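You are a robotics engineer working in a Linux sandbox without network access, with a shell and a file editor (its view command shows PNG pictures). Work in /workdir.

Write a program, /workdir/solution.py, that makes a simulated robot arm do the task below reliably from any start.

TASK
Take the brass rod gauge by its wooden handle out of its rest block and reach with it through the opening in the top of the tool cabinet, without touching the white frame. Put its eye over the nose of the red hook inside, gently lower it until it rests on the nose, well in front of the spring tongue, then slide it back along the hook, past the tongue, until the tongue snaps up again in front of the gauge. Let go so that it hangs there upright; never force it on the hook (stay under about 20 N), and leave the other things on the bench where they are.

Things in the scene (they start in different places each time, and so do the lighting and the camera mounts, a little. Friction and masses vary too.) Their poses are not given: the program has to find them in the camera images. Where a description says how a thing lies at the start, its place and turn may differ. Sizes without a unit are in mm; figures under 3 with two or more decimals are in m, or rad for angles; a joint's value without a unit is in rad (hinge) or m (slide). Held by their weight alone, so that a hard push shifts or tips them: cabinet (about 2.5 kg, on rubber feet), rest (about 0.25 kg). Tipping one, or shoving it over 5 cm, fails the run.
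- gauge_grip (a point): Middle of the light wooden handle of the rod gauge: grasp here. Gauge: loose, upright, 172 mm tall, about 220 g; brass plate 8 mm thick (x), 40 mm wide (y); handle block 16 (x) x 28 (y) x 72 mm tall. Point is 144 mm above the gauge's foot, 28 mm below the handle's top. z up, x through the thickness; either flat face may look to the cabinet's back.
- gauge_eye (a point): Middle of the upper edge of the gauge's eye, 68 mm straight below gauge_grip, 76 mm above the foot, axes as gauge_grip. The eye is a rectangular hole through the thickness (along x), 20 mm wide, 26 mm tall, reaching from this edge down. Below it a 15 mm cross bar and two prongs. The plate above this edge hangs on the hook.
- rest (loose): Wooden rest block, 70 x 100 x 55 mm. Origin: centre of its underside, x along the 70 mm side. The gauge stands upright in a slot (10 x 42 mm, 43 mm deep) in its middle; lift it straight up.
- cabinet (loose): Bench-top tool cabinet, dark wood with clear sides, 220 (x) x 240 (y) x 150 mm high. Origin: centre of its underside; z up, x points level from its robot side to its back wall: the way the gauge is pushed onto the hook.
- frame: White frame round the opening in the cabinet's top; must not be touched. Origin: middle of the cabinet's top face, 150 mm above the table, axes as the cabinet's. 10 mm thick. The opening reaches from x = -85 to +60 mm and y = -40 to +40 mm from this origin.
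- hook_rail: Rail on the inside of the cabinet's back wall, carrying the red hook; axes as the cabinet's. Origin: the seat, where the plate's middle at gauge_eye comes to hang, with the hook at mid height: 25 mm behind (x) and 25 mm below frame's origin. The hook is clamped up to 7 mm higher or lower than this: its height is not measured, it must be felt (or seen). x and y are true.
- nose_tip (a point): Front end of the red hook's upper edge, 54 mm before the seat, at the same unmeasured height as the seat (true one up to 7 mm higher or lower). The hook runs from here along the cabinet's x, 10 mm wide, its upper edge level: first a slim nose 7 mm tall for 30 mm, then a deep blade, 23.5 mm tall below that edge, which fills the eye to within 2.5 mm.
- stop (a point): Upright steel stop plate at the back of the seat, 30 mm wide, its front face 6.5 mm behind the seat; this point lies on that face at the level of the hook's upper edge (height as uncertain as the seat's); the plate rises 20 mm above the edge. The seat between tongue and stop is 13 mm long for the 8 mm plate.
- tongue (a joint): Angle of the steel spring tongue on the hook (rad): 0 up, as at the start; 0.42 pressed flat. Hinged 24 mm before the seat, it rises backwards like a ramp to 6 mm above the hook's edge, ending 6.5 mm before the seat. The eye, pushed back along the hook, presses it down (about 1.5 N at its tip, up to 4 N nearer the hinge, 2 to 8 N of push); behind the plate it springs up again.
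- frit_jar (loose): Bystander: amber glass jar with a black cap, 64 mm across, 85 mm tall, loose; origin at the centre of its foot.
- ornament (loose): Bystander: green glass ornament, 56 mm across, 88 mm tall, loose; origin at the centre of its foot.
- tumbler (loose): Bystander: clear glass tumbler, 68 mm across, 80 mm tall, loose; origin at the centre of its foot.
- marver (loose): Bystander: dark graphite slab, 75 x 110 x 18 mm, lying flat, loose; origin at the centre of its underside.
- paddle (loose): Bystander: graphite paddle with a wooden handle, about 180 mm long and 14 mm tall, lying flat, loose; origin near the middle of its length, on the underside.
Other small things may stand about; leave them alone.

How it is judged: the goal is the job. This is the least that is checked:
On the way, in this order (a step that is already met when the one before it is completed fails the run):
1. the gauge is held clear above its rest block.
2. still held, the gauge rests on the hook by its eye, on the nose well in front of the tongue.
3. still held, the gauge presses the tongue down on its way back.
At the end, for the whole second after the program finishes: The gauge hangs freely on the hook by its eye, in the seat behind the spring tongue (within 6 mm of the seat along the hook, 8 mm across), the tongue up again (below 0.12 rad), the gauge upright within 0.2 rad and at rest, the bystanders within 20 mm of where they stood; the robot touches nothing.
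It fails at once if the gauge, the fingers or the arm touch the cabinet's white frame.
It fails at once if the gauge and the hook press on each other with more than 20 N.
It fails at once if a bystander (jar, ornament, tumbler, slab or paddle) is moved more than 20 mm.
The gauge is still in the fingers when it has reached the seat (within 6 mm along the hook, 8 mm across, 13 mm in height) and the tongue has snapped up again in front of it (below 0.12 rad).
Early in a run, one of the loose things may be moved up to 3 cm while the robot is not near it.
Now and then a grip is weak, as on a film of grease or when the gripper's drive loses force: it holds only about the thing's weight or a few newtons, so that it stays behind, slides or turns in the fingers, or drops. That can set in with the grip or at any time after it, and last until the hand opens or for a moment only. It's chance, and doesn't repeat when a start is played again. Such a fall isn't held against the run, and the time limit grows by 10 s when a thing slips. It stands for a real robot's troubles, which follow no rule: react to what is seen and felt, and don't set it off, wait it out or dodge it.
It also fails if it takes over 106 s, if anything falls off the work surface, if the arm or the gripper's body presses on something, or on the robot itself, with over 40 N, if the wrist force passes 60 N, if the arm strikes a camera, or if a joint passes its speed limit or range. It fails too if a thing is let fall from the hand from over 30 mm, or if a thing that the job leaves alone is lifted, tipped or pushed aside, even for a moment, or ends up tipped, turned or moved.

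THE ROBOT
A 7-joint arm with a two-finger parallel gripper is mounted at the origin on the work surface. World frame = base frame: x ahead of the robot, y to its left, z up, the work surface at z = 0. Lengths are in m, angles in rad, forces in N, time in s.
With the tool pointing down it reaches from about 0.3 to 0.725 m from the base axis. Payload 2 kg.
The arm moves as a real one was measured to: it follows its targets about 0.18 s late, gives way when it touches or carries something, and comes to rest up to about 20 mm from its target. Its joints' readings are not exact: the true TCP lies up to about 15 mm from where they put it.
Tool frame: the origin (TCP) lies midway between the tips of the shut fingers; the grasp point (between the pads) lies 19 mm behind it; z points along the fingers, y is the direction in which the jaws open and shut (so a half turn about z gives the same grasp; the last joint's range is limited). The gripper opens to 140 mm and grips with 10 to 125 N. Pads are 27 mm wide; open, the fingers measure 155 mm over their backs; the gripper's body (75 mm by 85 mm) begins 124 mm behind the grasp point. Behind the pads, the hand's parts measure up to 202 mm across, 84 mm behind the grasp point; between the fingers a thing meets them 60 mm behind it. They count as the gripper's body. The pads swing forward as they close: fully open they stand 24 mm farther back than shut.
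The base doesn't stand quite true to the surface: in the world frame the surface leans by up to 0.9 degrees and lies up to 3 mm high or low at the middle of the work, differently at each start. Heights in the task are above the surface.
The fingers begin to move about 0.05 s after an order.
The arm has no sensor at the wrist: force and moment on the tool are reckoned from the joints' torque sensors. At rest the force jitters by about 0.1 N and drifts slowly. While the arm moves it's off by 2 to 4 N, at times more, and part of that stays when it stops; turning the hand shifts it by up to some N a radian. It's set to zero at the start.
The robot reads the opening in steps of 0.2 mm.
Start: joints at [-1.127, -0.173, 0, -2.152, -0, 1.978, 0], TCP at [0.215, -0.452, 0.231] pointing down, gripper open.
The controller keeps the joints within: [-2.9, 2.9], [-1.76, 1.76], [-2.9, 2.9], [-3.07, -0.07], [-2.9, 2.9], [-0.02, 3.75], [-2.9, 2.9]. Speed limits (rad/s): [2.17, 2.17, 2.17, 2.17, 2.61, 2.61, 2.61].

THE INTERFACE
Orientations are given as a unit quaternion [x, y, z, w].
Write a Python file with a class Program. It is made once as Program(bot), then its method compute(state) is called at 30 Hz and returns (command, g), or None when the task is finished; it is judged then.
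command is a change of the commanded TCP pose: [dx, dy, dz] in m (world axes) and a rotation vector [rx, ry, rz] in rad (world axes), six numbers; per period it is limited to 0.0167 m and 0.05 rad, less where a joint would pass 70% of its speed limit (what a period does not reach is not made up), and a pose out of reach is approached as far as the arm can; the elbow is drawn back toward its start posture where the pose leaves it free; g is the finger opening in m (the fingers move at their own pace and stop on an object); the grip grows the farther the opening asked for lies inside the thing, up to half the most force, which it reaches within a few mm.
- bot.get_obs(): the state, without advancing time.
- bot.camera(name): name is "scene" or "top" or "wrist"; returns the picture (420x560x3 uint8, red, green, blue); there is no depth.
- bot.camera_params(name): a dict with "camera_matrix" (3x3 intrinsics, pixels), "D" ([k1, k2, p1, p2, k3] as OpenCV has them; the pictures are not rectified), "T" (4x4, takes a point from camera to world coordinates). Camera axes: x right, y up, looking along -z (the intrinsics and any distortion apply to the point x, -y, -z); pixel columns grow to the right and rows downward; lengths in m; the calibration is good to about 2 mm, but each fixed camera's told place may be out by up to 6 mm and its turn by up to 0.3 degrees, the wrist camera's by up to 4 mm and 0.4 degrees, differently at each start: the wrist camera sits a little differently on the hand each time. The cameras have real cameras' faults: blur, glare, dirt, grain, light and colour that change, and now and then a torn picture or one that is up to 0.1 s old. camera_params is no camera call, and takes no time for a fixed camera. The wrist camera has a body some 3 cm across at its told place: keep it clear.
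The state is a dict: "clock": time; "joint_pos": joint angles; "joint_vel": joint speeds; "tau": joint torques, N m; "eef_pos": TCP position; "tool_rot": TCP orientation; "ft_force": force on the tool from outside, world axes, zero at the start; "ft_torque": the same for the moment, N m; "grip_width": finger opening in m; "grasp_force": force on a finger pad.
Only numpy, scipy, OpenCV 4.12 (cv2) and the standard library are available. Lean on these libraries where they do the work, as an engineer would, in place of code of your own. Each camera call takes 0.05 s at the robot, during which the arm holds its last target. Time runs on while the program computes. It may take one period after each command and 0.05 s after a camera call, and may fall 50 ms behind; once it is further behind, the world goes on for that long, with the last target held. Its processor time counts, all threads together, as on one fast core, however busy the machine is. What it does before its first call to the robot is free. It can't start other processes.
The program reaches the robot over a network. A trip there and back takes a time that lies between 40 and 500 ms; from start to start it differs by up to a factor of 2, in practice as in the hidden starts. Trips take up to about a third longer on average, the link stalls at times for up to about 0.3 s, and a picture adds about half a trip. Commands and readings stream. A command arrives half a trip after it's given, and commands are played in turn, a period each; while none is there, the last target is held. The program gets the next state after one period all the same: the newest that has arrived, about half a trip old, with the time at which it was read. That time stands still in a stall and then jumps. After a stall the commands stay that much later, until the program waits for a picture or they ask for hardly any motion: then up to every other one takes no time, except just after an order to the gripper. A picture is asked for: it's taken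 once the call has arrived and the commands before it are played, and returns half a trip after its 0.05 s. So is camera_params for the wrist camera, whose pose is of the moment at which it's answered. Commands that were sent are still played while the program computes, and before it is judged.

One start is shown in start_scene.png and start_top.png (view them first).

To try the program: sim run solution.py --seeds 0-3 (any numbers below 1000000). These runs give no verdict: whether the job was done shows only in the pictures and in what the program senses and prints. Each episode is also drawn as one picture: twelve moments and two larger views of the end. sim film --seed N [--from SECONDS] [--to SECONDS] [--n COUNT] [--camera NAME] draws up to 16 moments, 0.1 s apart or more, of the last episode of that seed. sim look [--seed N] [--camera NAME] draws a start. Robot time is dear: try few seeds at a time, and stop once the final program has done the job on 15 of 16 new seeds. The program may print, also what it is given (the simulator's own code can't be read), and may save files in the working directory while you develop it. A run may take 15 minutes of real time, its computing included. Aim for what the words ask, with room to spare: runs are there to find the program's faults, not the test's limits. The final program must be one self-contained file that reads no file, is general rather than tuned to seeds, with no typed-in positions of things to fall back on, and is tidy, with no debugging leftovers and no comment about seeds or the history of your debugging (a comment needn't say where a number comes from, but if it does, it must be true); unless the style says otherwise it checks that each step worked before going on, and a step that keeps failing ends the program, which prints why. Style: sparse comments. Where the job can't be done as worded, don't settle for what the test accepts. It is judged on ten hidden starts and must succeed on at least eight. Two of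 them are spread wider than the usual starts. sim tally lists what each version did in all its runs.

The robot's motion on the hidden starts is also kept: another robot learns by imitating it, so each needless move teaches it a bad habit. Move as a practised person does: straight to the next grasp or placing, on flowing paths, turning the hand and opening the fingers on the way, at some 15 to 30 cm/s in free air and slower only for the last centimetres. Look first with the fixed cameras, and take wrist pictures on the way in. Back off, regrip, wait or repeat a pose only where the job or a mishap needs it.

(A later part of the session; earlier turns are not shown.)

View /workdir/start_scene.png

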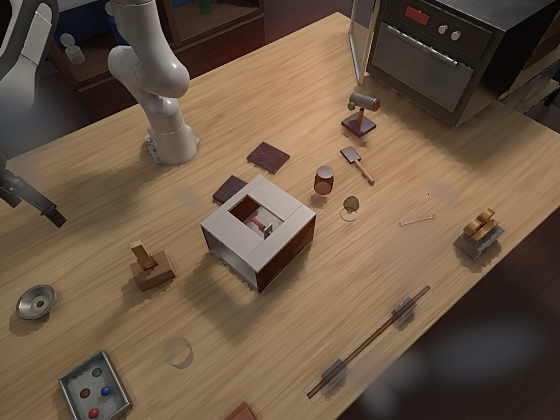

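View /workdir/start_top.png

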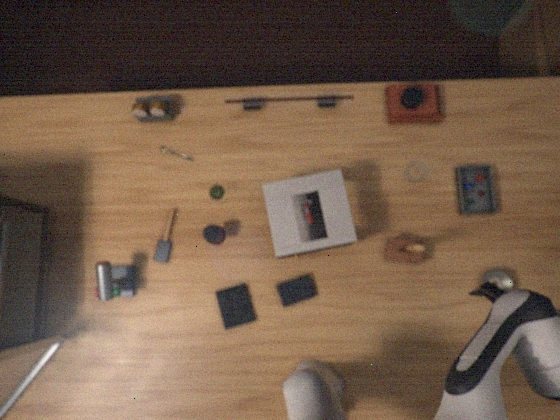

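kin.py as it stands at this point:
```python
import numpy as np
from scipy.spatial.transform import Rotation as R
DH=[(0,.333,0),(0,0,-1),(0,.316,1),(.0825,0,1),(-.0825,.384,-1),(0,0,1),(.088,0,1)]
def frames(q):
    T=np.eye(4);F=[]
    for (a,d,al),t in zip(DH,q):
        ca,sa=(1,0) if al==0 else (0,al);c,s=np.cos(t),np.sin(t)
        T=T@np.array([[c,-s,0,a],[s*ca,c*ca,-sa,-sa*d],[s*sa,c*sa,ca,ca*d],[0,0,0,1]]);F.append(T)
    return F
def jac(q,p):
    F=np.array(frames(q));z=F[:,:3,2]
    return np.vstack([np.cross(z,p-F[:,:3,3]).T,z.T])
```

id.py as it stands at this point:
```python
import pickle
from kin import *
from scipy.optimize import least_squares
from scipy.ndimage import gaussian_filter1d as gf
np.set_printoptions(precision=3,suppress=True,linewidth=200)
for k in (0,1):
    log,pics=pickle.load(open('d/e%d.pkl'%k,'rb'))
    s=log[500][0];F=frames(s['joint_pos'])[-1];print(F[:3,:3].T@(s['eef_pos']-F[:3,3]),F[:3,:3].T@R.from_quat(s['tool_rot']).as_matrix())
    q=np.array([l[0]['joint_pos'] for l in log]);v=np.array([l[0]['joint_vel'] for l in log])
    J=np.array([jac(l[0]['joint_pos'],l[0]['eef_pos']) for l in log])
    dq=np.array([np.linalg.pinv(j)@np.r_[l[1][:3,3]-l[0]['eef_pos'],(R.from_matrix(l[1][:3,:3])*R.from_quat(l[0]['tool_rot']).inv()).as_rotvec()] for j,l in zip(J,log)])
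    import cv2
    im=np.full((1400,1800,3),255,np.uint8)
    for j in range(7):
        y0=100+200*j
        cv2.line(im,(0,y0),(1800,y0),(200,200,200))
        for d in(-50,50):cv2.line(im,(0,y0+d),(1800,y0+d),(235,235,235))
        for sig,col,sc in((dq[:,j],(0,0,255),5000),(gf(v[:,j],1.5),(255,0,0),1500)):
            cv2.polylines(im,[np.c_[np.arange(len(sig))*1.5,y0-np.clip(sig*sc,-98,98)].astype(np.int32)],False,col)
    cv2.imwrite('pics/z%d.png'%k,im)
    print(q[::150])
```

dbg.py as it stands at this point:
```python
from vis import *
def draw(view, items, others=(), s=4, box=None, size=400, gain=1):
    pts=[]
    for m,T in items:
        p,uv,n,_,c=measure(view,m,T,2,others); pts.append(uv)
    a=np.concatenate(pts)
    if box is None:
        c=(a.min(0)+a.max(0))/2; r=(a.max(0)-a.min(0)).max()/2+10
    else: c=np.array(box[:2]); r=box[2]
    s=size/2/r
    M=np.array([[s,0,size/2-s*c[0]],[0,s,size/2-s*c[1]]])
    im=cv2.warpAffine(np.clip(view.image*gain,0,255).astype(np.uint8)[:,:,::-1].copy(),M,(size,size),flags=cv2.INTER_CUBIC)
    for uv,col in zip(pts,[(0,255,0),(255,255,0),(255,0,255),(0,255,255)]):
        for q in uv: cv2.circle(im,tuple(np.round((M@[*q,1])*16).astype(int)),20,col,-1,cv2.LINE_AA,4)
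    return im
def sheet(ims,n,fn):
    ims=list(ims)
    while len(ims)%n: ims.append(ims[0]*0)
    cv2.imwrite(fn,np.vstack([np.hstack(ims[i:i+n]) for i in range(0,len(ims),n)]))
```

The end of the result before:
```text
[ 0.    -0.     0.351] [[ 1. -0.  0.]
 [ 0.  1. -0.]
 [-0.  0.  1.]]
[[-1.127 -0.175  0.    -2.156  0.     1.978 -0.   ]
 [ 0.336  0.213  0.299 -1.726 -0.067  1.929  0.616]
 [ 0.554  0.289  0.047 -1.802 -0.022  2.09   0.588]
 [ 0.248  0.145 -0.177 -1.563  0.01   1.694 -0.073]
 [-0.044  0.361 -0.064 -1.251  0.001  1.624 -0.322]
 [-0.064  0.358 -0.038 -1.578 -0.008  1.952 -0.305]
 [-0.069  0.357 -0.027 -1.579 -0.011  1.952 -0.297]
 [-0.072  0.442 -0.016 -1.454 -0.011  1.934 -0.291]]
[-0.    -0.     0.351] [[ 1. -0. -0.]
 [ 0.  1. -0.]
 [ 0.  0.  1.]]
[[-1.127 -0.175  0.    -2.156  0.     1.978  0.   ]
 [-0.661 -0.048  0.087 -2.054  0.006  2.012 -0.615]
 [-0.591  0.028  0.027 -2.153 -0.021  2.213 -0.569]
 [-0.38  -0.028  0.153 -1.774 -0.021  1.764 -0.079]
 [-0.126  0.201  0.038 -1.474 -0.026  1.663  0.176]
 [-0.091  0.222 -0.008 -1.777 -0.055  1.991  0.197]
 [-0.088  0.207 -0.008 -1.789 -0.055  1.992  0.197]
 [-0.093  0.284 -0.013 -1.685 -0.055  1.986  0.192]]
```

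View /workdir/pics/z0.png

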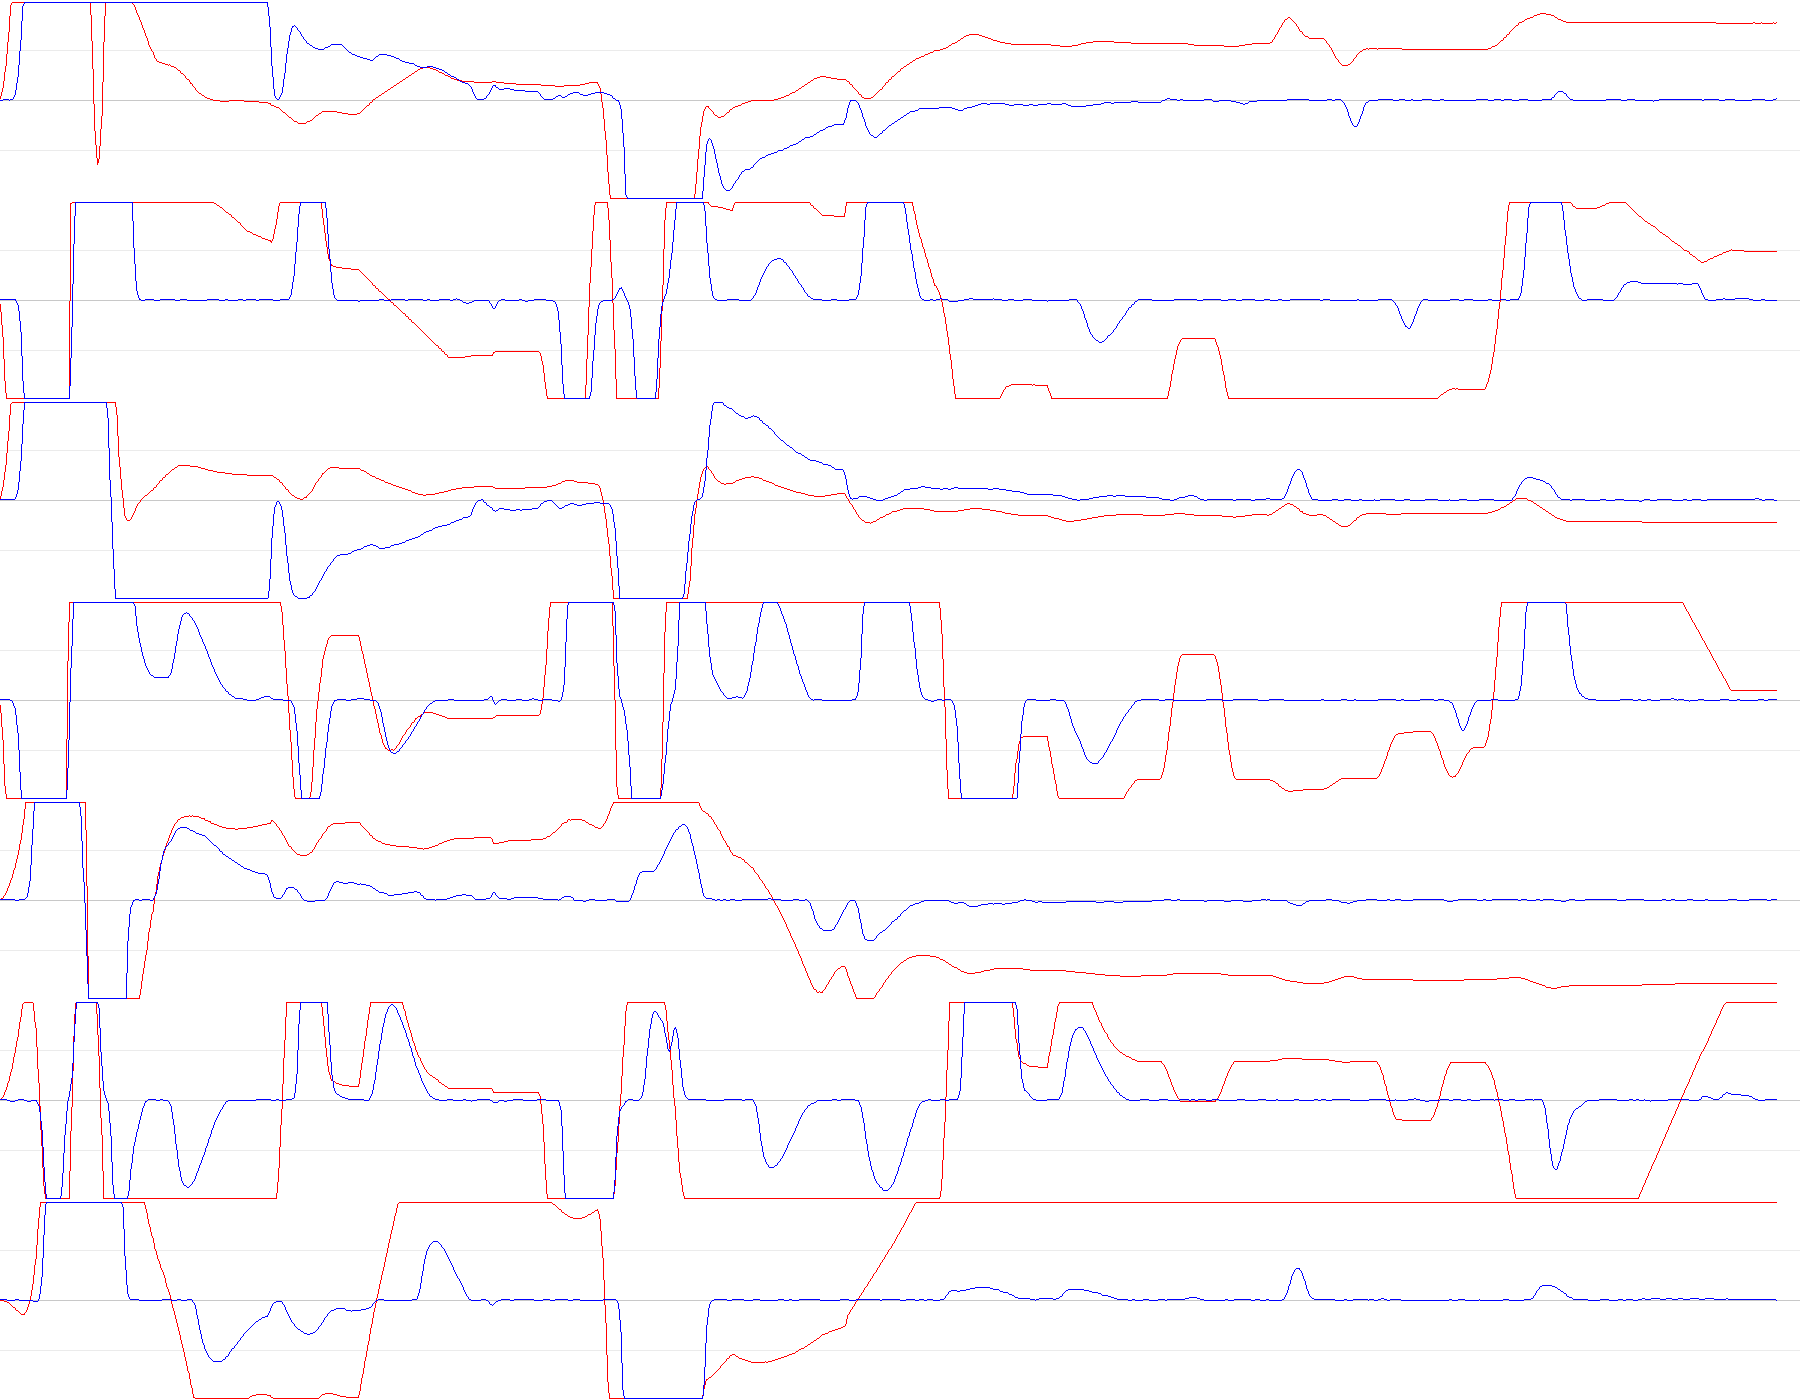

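```bash
cd /workdir; cat > id.py <<'E'
import pickle
from kin import *
from scipy.optimize import least_squares
from scipy.ndimage import gaussian_filter1d as gf
import cv2
np.set_printoptions(precision=3,suppress=True,linewidth=200)
Kq=np.array([40,30,50,25,35,25,10.]);Kx=np.array([400,400,400,15,15,15.]);Dq=np.array([4,6,5,5,3,2,1.]);Dx=np.array([37,37,37,2,2,2.])
def data(k,d):
    log,pics=pickle.load(open('d/e%d.pkl'%k,'rb'))
    if k==0: log=log[:1120]
    S=[l[0] for l in log[d:]];C=[l[1] for l in log]
    v=gf(np.array([s['joint_vel'] for s in S]),1,axis=0)
    J=np.array([jac(s['joint_pos'],s['eef_pos']) for s in S])
    dq=np.array([np.linalg.pinv(j)@np.r_[c[:3,3]-s['eef_pos'],(R.from_matrix(c[:3,:3])*R.from_quat(s['tool_rot']).inv()).as_rotvec()] for j,s,c in zip(J,S,C)])
    Jf=np.array([jac(s['joint_pos'],s['eef_pos']-R.from_quat(s['tool_rot']).as_matrix()[:,2]*.244) for s in S])
    return v,dq,J,Jf
if __name__=='__main__':
  im=np.full((1400,1800,3),255,np.uint8)
  for k in(0,1):
    v,dq,J,Jf=data(k,6)
    T=lambda a,b,x:a*x+np.einsum('nij,ni->nj',Jf,b*np.einsum('nij,nj->ni',Jf,x))
    tau=T(Kq,Kx,dq)-T(Dq,Dx,v)
    ok=abs(v).max(1)<.15
    for j in range(7):
        y0=100+200*j;x0=450+900*k
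        cv2.line(im,(0,y0),(1800,y0),(200,200,200))
        for d in(-40,40):cv2.line(im,(0,y0+d),(1800,y0+d),(235,235,235))
        for i in np.where(ok)[0]: cv2.circle(im,(int(x0+v[i,j]*3000),int(y0-tau[i,j]*40)),1,(255*(i<360),0,255*(i>=360)),-1)
  cv2.imwrite('pics/z.png',im)
E
python id.py
```

View /workdir/pics/z.png

```text
Traceback (most recent call last):
  File "/workdir/id.py", line 28, in <module>
    for i in np.where(ok)[0]: cv2.circle(im,(int(x0+v[i,j]*3000),int(y0-tau[i,j]*40)),1,(255*(i<360),0,255*(i>=360)),-1)
                              ~~~~~~~~~~^^^^^^^^^^^^^^^^^^^^^^^^^^^^^^^^^^^^^^^^^^^^^^^^^^^^^^^^^^^^^^^^^^^^^^^^^^^^^^^^
cv2.error: OpenCV(4.12.0) :-1: error: (-5:Bad argument) in function 'circle'
> Overload resolution failed:
>  - Scalar value for argument 'color' is not numeric
>  - Scalar value for argument 'color' is not numeric
```

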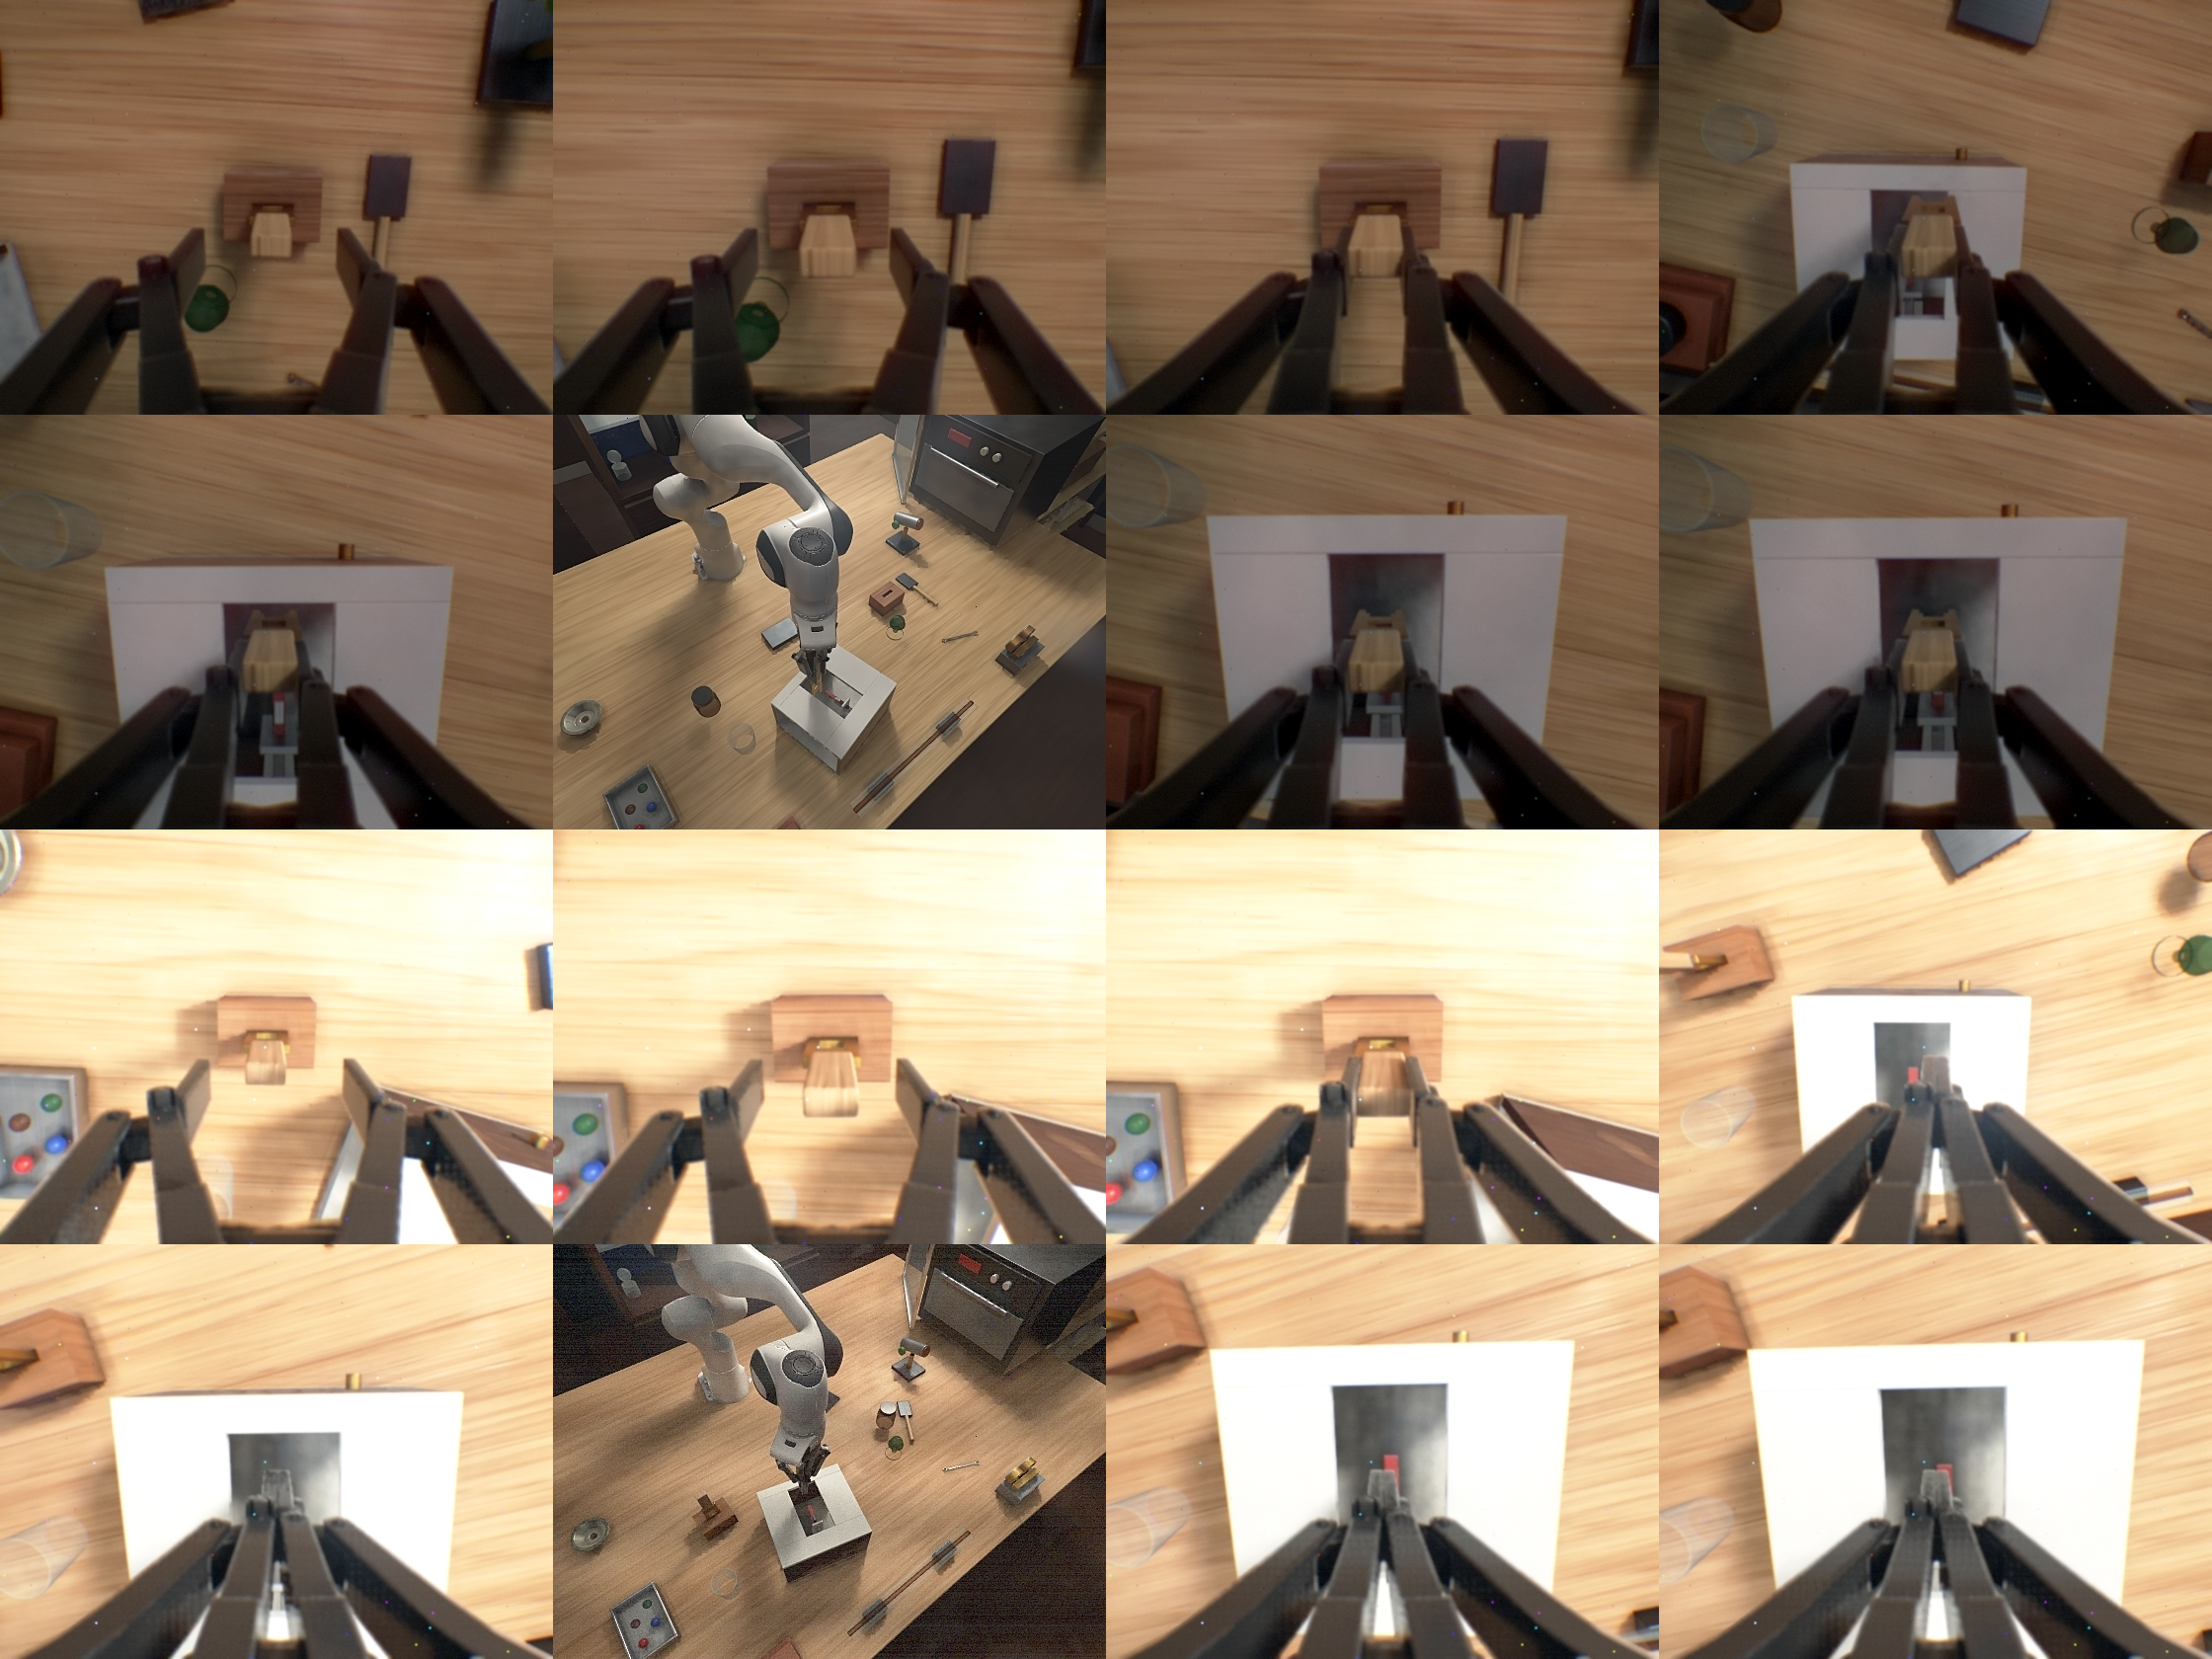

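```bash
cd /workdir; sed -i 's/np.where(ok)\[0\]/np.where(ok)[0].tolist()/' id.py; python id.py && cp pics/z.png pics/y.png
```

View /workdir/pics/y.png

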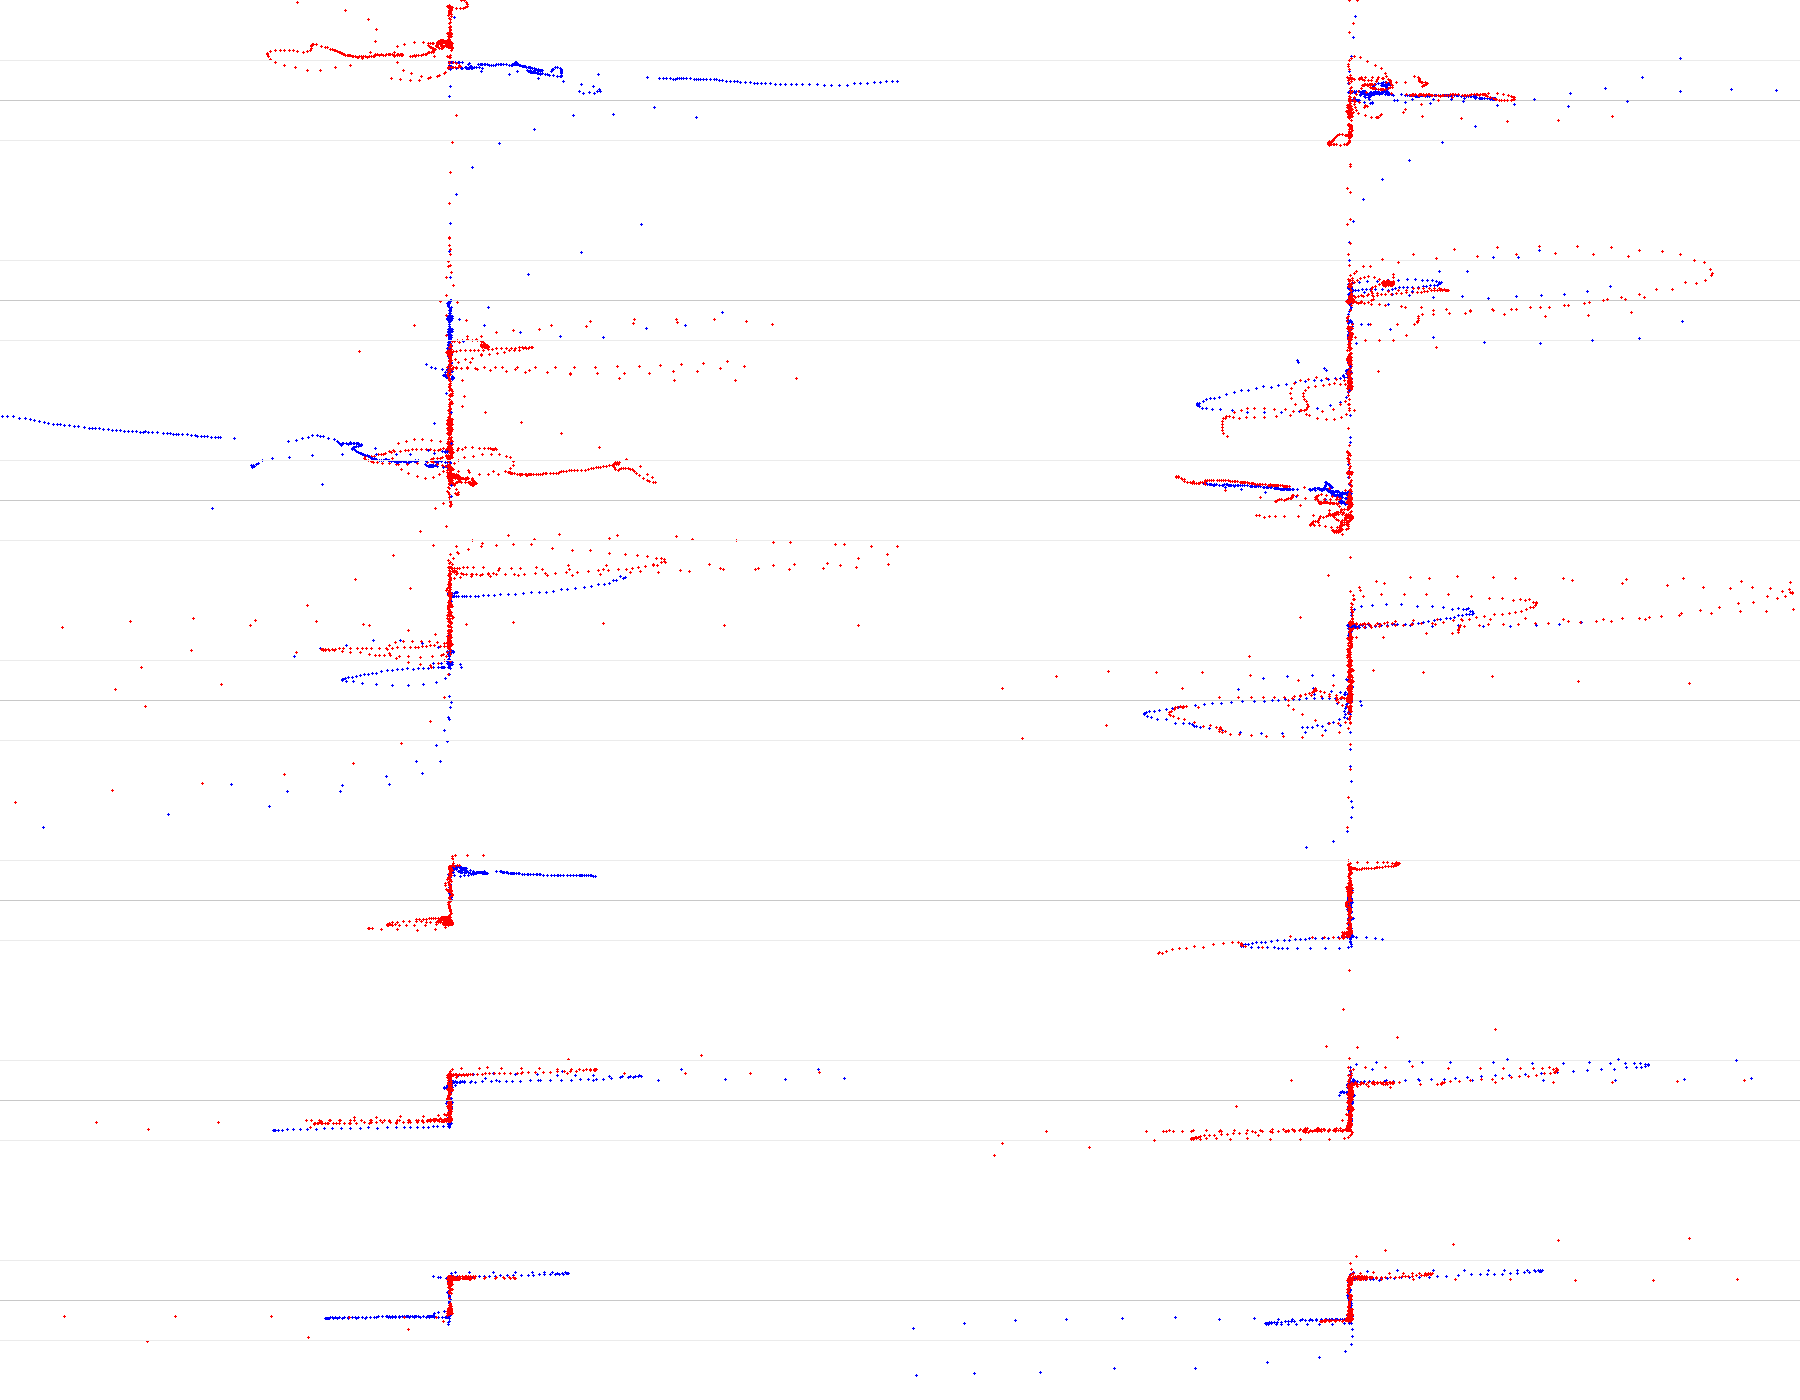

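```bash
cd /workdir; cat > v2.py <<'E'
import pickle
from dbg import *
np.set_printoptions(precision=4,suppress=True,linewidth=200)
def tp(st):
    T = pose(st['eef_pos']); T[:3,:3] = Rot.from_quat(st['tool_rot']).as_matrix(); return T
DOWN = pose(rotvec=(np.pi, 0, 0))
def sh(T): return np.r_[T[:3,3]*1e3,Rot.from_matrix(T[:3,:3]).as_euler('xyz',degrees=True)].round(1)
GAUGE=Model(box_edges(HANDLE_BOX)+box_edges(PLATE_BOX)+loop((-4,-10,50),(-4,10,50),(-4,10,76),(-4,-10,76)),[HANDLE_BOX,PLATE_BOX],8)
PADS=Model([e for s in(-1,1) for e in loop((-13.5,s*40,-6),(13.5,s*40,-6),(13.5,s*40,-50),(-13.5,s*40,-50))],[],6)
ims=[]
for k in (0,1):
    log,pics=pickle.load(open('d/e%d.pkl'%k,'rb'))
    V=[View(p[1],p[2]) for p in pics];H=[tp(p[3]) for p in pics]
    g=2 if k==0 else 1
    ims.append(draw(V[2],[(PADS,H[2])],size=600,gain=g))
    for i in(2,3):
        T=H[3]@DOWN@pose((0,0,-.137));T,sc=search(V[i],STAND,T,.02,.002,[0]);T,q=fit([V[i]],STAND,T,(.01,.01,.01,.02,.02,.1),(4,3,2));print('stand',sh(T),sc,q)
    ims.append(draw(V[3],[(STAND,T)],size=600,gain=g))
    for i in(5,6,8,9):
        T=H[6]@DOWN@pose((.055,0,-.183));T,sc=search(V[i],FRAME,T,.03,.002,[-.03,0,.03]);T,q=fit([V[i]],FRAME,T,(.01,.01,.01,.03,.03,.1),(6,4,3,2),pivot=(0,0,.15));print('cab',sh(T@pose((0,0,.15))),sc,q)
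        if i==6: ims.append(draw(V[i],[(FRAME,T)],size=600,gain=g))
    if k==0:
      for i in(5,6,9):
        T=H[i]@DOWN@pose((0,0,-.125));T,q=fit([V[i]],GAUGE,T,(.003,.003,.003,.02,.02,.02),(4,3,2),pivot=(0,0,.144));print('g',sh(DOWN@np.linalg.inv(H[i])@T@pose((0,0,.076))),q)
        ims.append(draw(V[i],[(GAUGE,T)] ,size=600,gain=2.5,box=(277,245,60)) if i==6 else draw(V[i],[(PADS,H[i])] ,size=600,gain=2.5,box=(277,245,60)))
sheet(ims,3,'pics/z.png')
E
python v2.py
```

View /workdir/pics/z.png

```text
stand [522.2 351.8   8.   -0.3  -0.1   1. ] 0.6068928837776184 0.5146756529500077
stand [521.  353.    6.1  -0.3  -0.5   0.6] 0.5792489647865295 0.4883730042987781
cab [720.5 -60.4 157.9  -1.8  -0.5  11.9] 0.5331833362579346 0.5607971114904186
cab [720.2 -56.9 157.5  -1.6  -0.2  12.1] 0.6324986219406128 0.5907981965932358
cab [720.1 -55.5 157.4  -2.6  -0.3  12.2] 0.6315499544143677 0.5838337929826315
cab [720.2 -56.3 156.9  -1.5   0.1  12.2] 0.5752172470092773 0.5499879870604392
g [ -2.8  -1.4 -45.2   0.2   0.7  -0.2] 0.5120511472935404
g [ -3.2  -1.4 -43.4   0.4   0.9  -0.1] 0.4612275440513456
g [ -3.1  -1.4 -47.2   0.2   0.8   0.1] 0.5175387088434569
stand [ 466.7 -302.4    9.    -1.4   -0.8    1. ] 0.5810160040855408 0.5222840435848095
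stand [ 467.7 -300.     8.3   -1.3   -0.9    1.1] 0.5587965846061707 0.5526841917882025
cab [665.5 -87.4 160.8  -4.4   1.7 -15.3] 0.4621885418891907 0.41870020693213345
cab [666.6 -83.3 162.1  -3.   -0.9 -14.6] 0.508262574672699 0.48180375963447325
cab [667.  -83.1 161.9  -2.9  -1.1 -14.4] 0.48102402687072754 0.4561160219989257
cab [667.  -82.3 161.4  -2.9  -0.8 -14.4] 0.5404163599014282 0.4949170229507653
```

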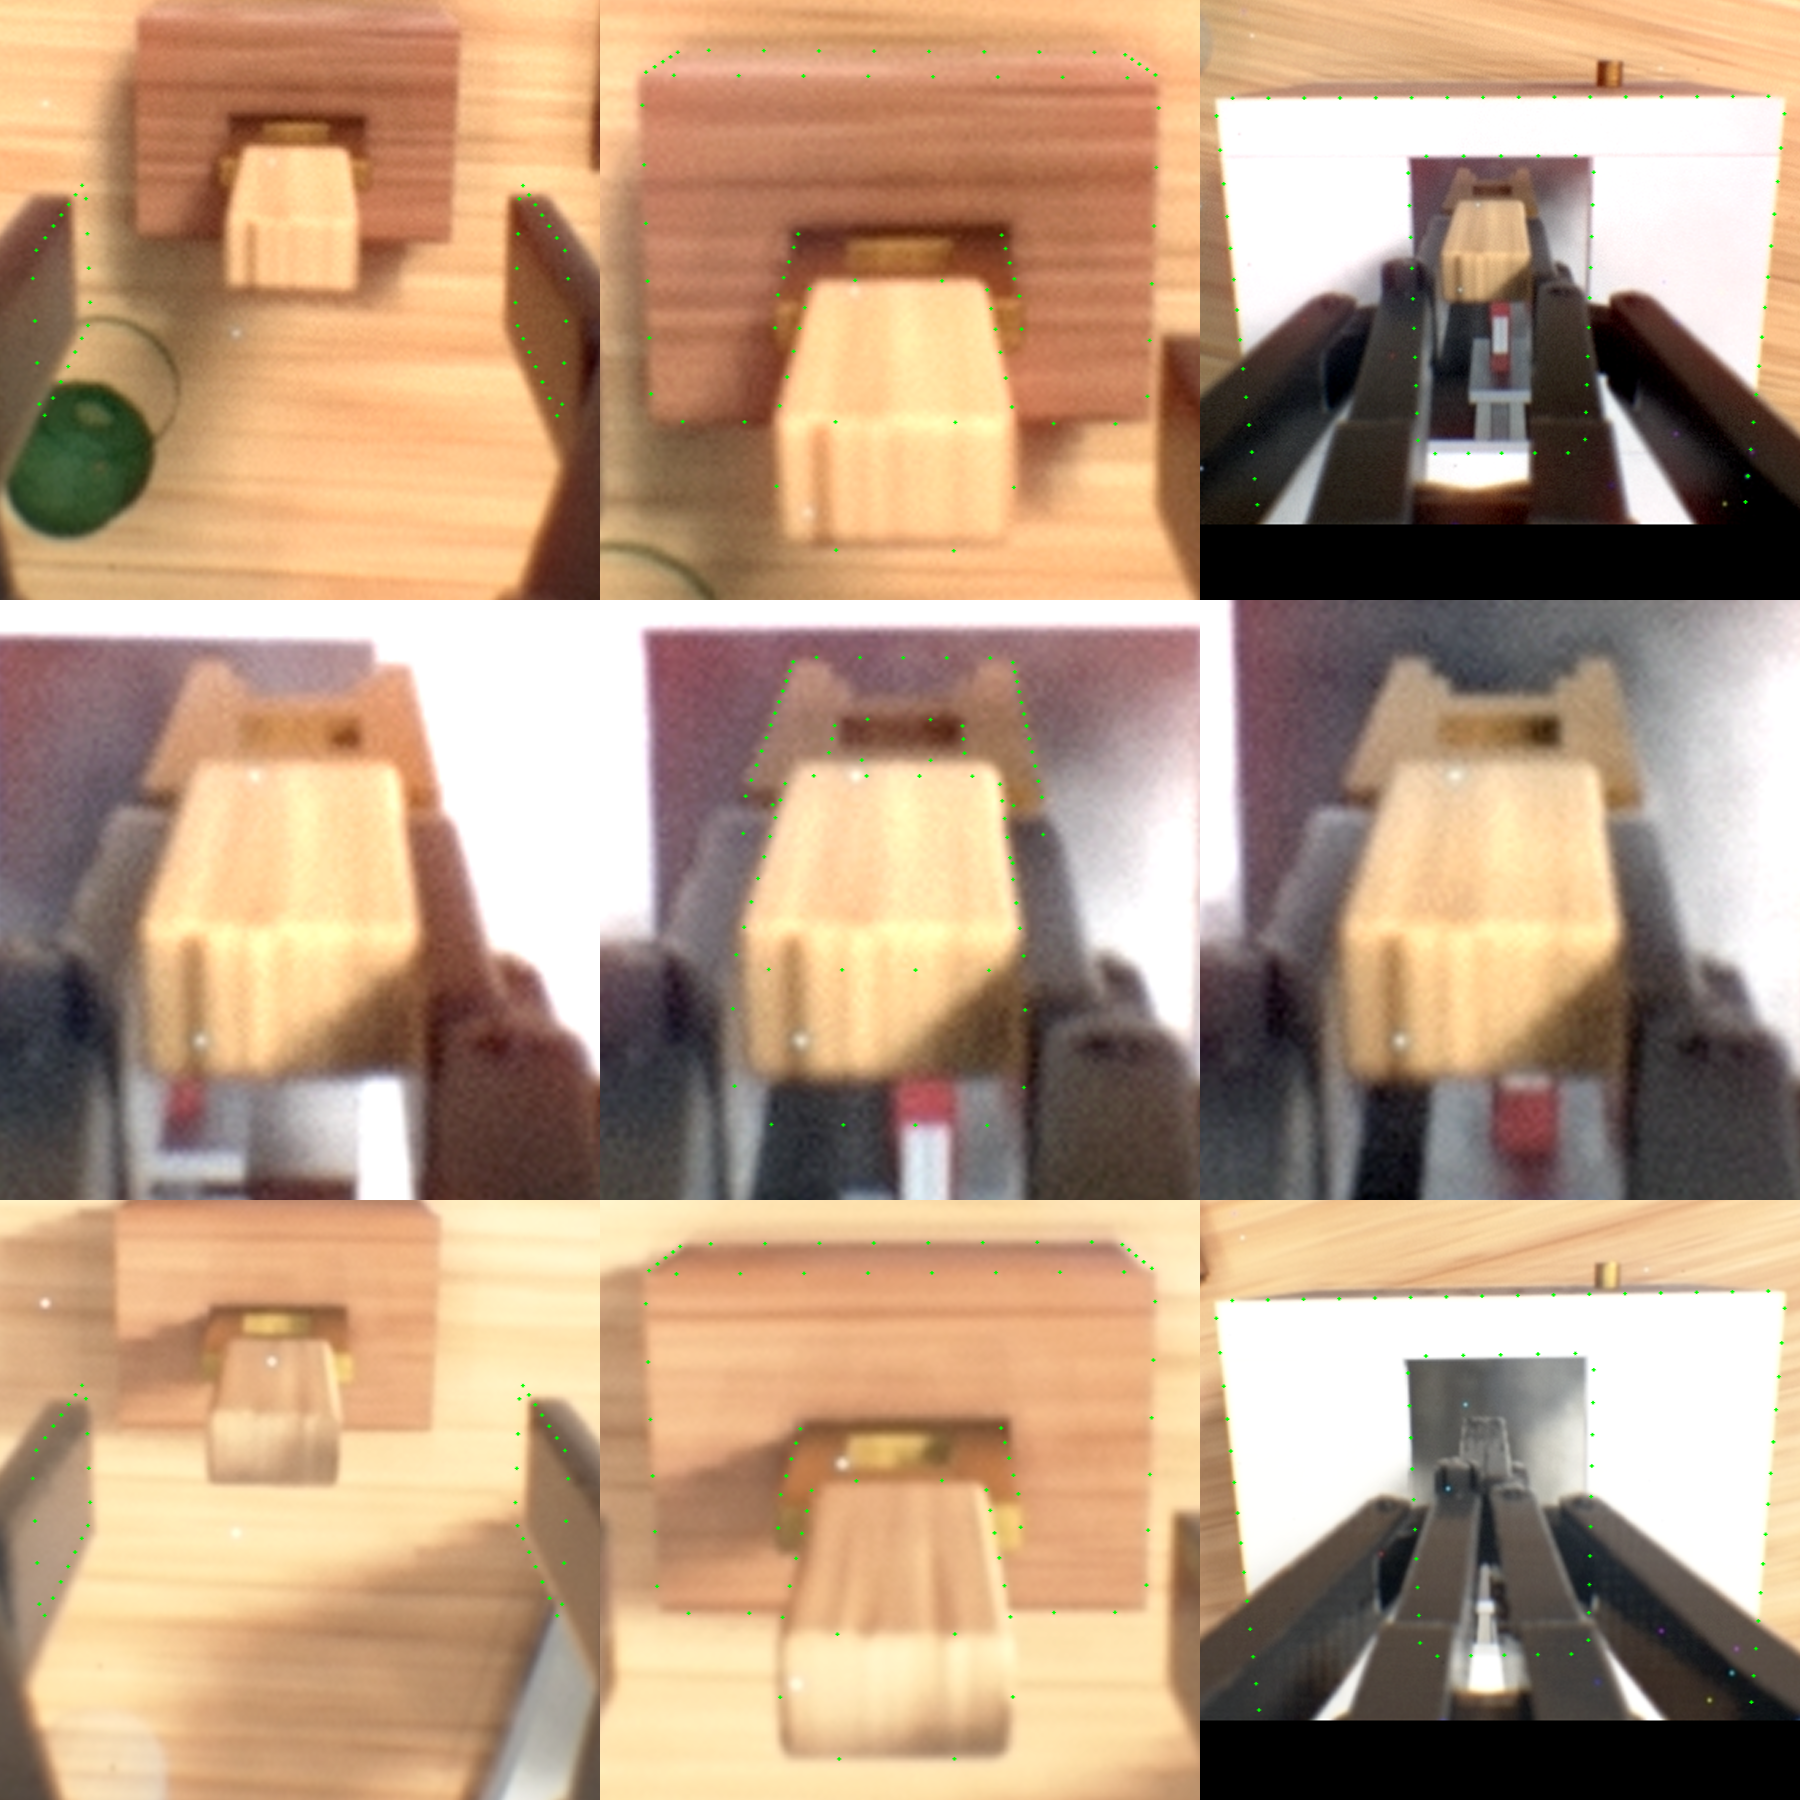

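```bash
cd /workdir; cat > t2.py <<'E'
import pickle,glob,time
from dbg import *
np.set_printoptions(precision=2,suppress=True,linewidth=200)
D=[pickle.load(open(glob.glob('d/p%d_*'%k)[0],'rb')) for k in range(12)]
FR=Model(rect(-110,110,-120,120,150)+rect(-85,60,-40,40,150),[(-110,-85,-120,120,140,150),(60,110,-120,120,140,150),(-110,110,-120,-40,140,150),(-110,110,40,120,140,150)],15)
B=[(-29,1,-5,5,118,125),(1,31.5,-5,5,101.5,125),(31.5,35.5,-15,15,95,145)]
HK=Model(box_edges(B[0])+box_edges(B[2]),B,8)
ims=[]
for d in D:
  out=[]
  for j in(0,1):
    V=[View(d[n][j],d[n+'_p']) for n in('scene','top')]
    c=survey(V,FRAME_C,FRAME,np.radians(np.arange(-42,43,7)),keep=3)
    c.sort(key=lambda r:-r[1]-r[2]);cab=c[0][0]
    cab,q=fit(V[:1],FR,cab,(.01,.01,.005,.01,.01,.05),(2,2),pivot=(0,0,.15))
    hs=np.arange(-10,10.1,.5)
    sc=[]
    for h in hs:
        _,_,_,st,c=measure(V[0],HK,cab@pose((0,0,h*1e-3)),0,[(FR,cab)]); sc.append((c/(c+.15)).mean())
    h=hs[np.argmax(sc)]
    # redness silhouette
    red=(V[0].image[...,0]-V[0].image[...,1])/(V[0].image.mean(2)+20)
    out+=[h,max(sc)]
  print(np.array(out),cab[2,3]*1e3)
  u=V[0].project(apply(cab,np.array([[0,0,.13]])))[0]
  ims.append(draw(V[0],[(HK,cab@pose((0,0,h*1e-3))),(FR,cab)],[(FR,cab)],box=(*u,25),size=450,gain=1.3))
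sheet(ims,4,'pics/z.png')
E
python t2.py
```

View /workdir/pics/z.png

```text
[ 1.    0.54 -2.    0.54] 8.0347174170394
[-3.    0.49 -3.    0.49] -3.104591057053935
[-1.5   0.52 -1.5   0.52] -0.6293175973976217
[-9.    0.48 -9.    0.48] -1.408982419164151
[3.5  0.42 3.5  0.42] 5.498806671915629
[-9.    0.56 -8.5   0.56] 0.6670394158045934
[ 9.5   0.46 10.    0.46] 2.816203735359901
[4.   0.48 4.   0.48] -0.8450560021628362
[-2.    0.48 -2.    0.48] 7.740976714271458
[-2.5   0.63 -2.5   0.63] 1.525364329515111
[-6.    0.52 -6.    0.52] -0.38411277181585324
[2.5  0.43 2.5  0.42] -1.560004586328878
```

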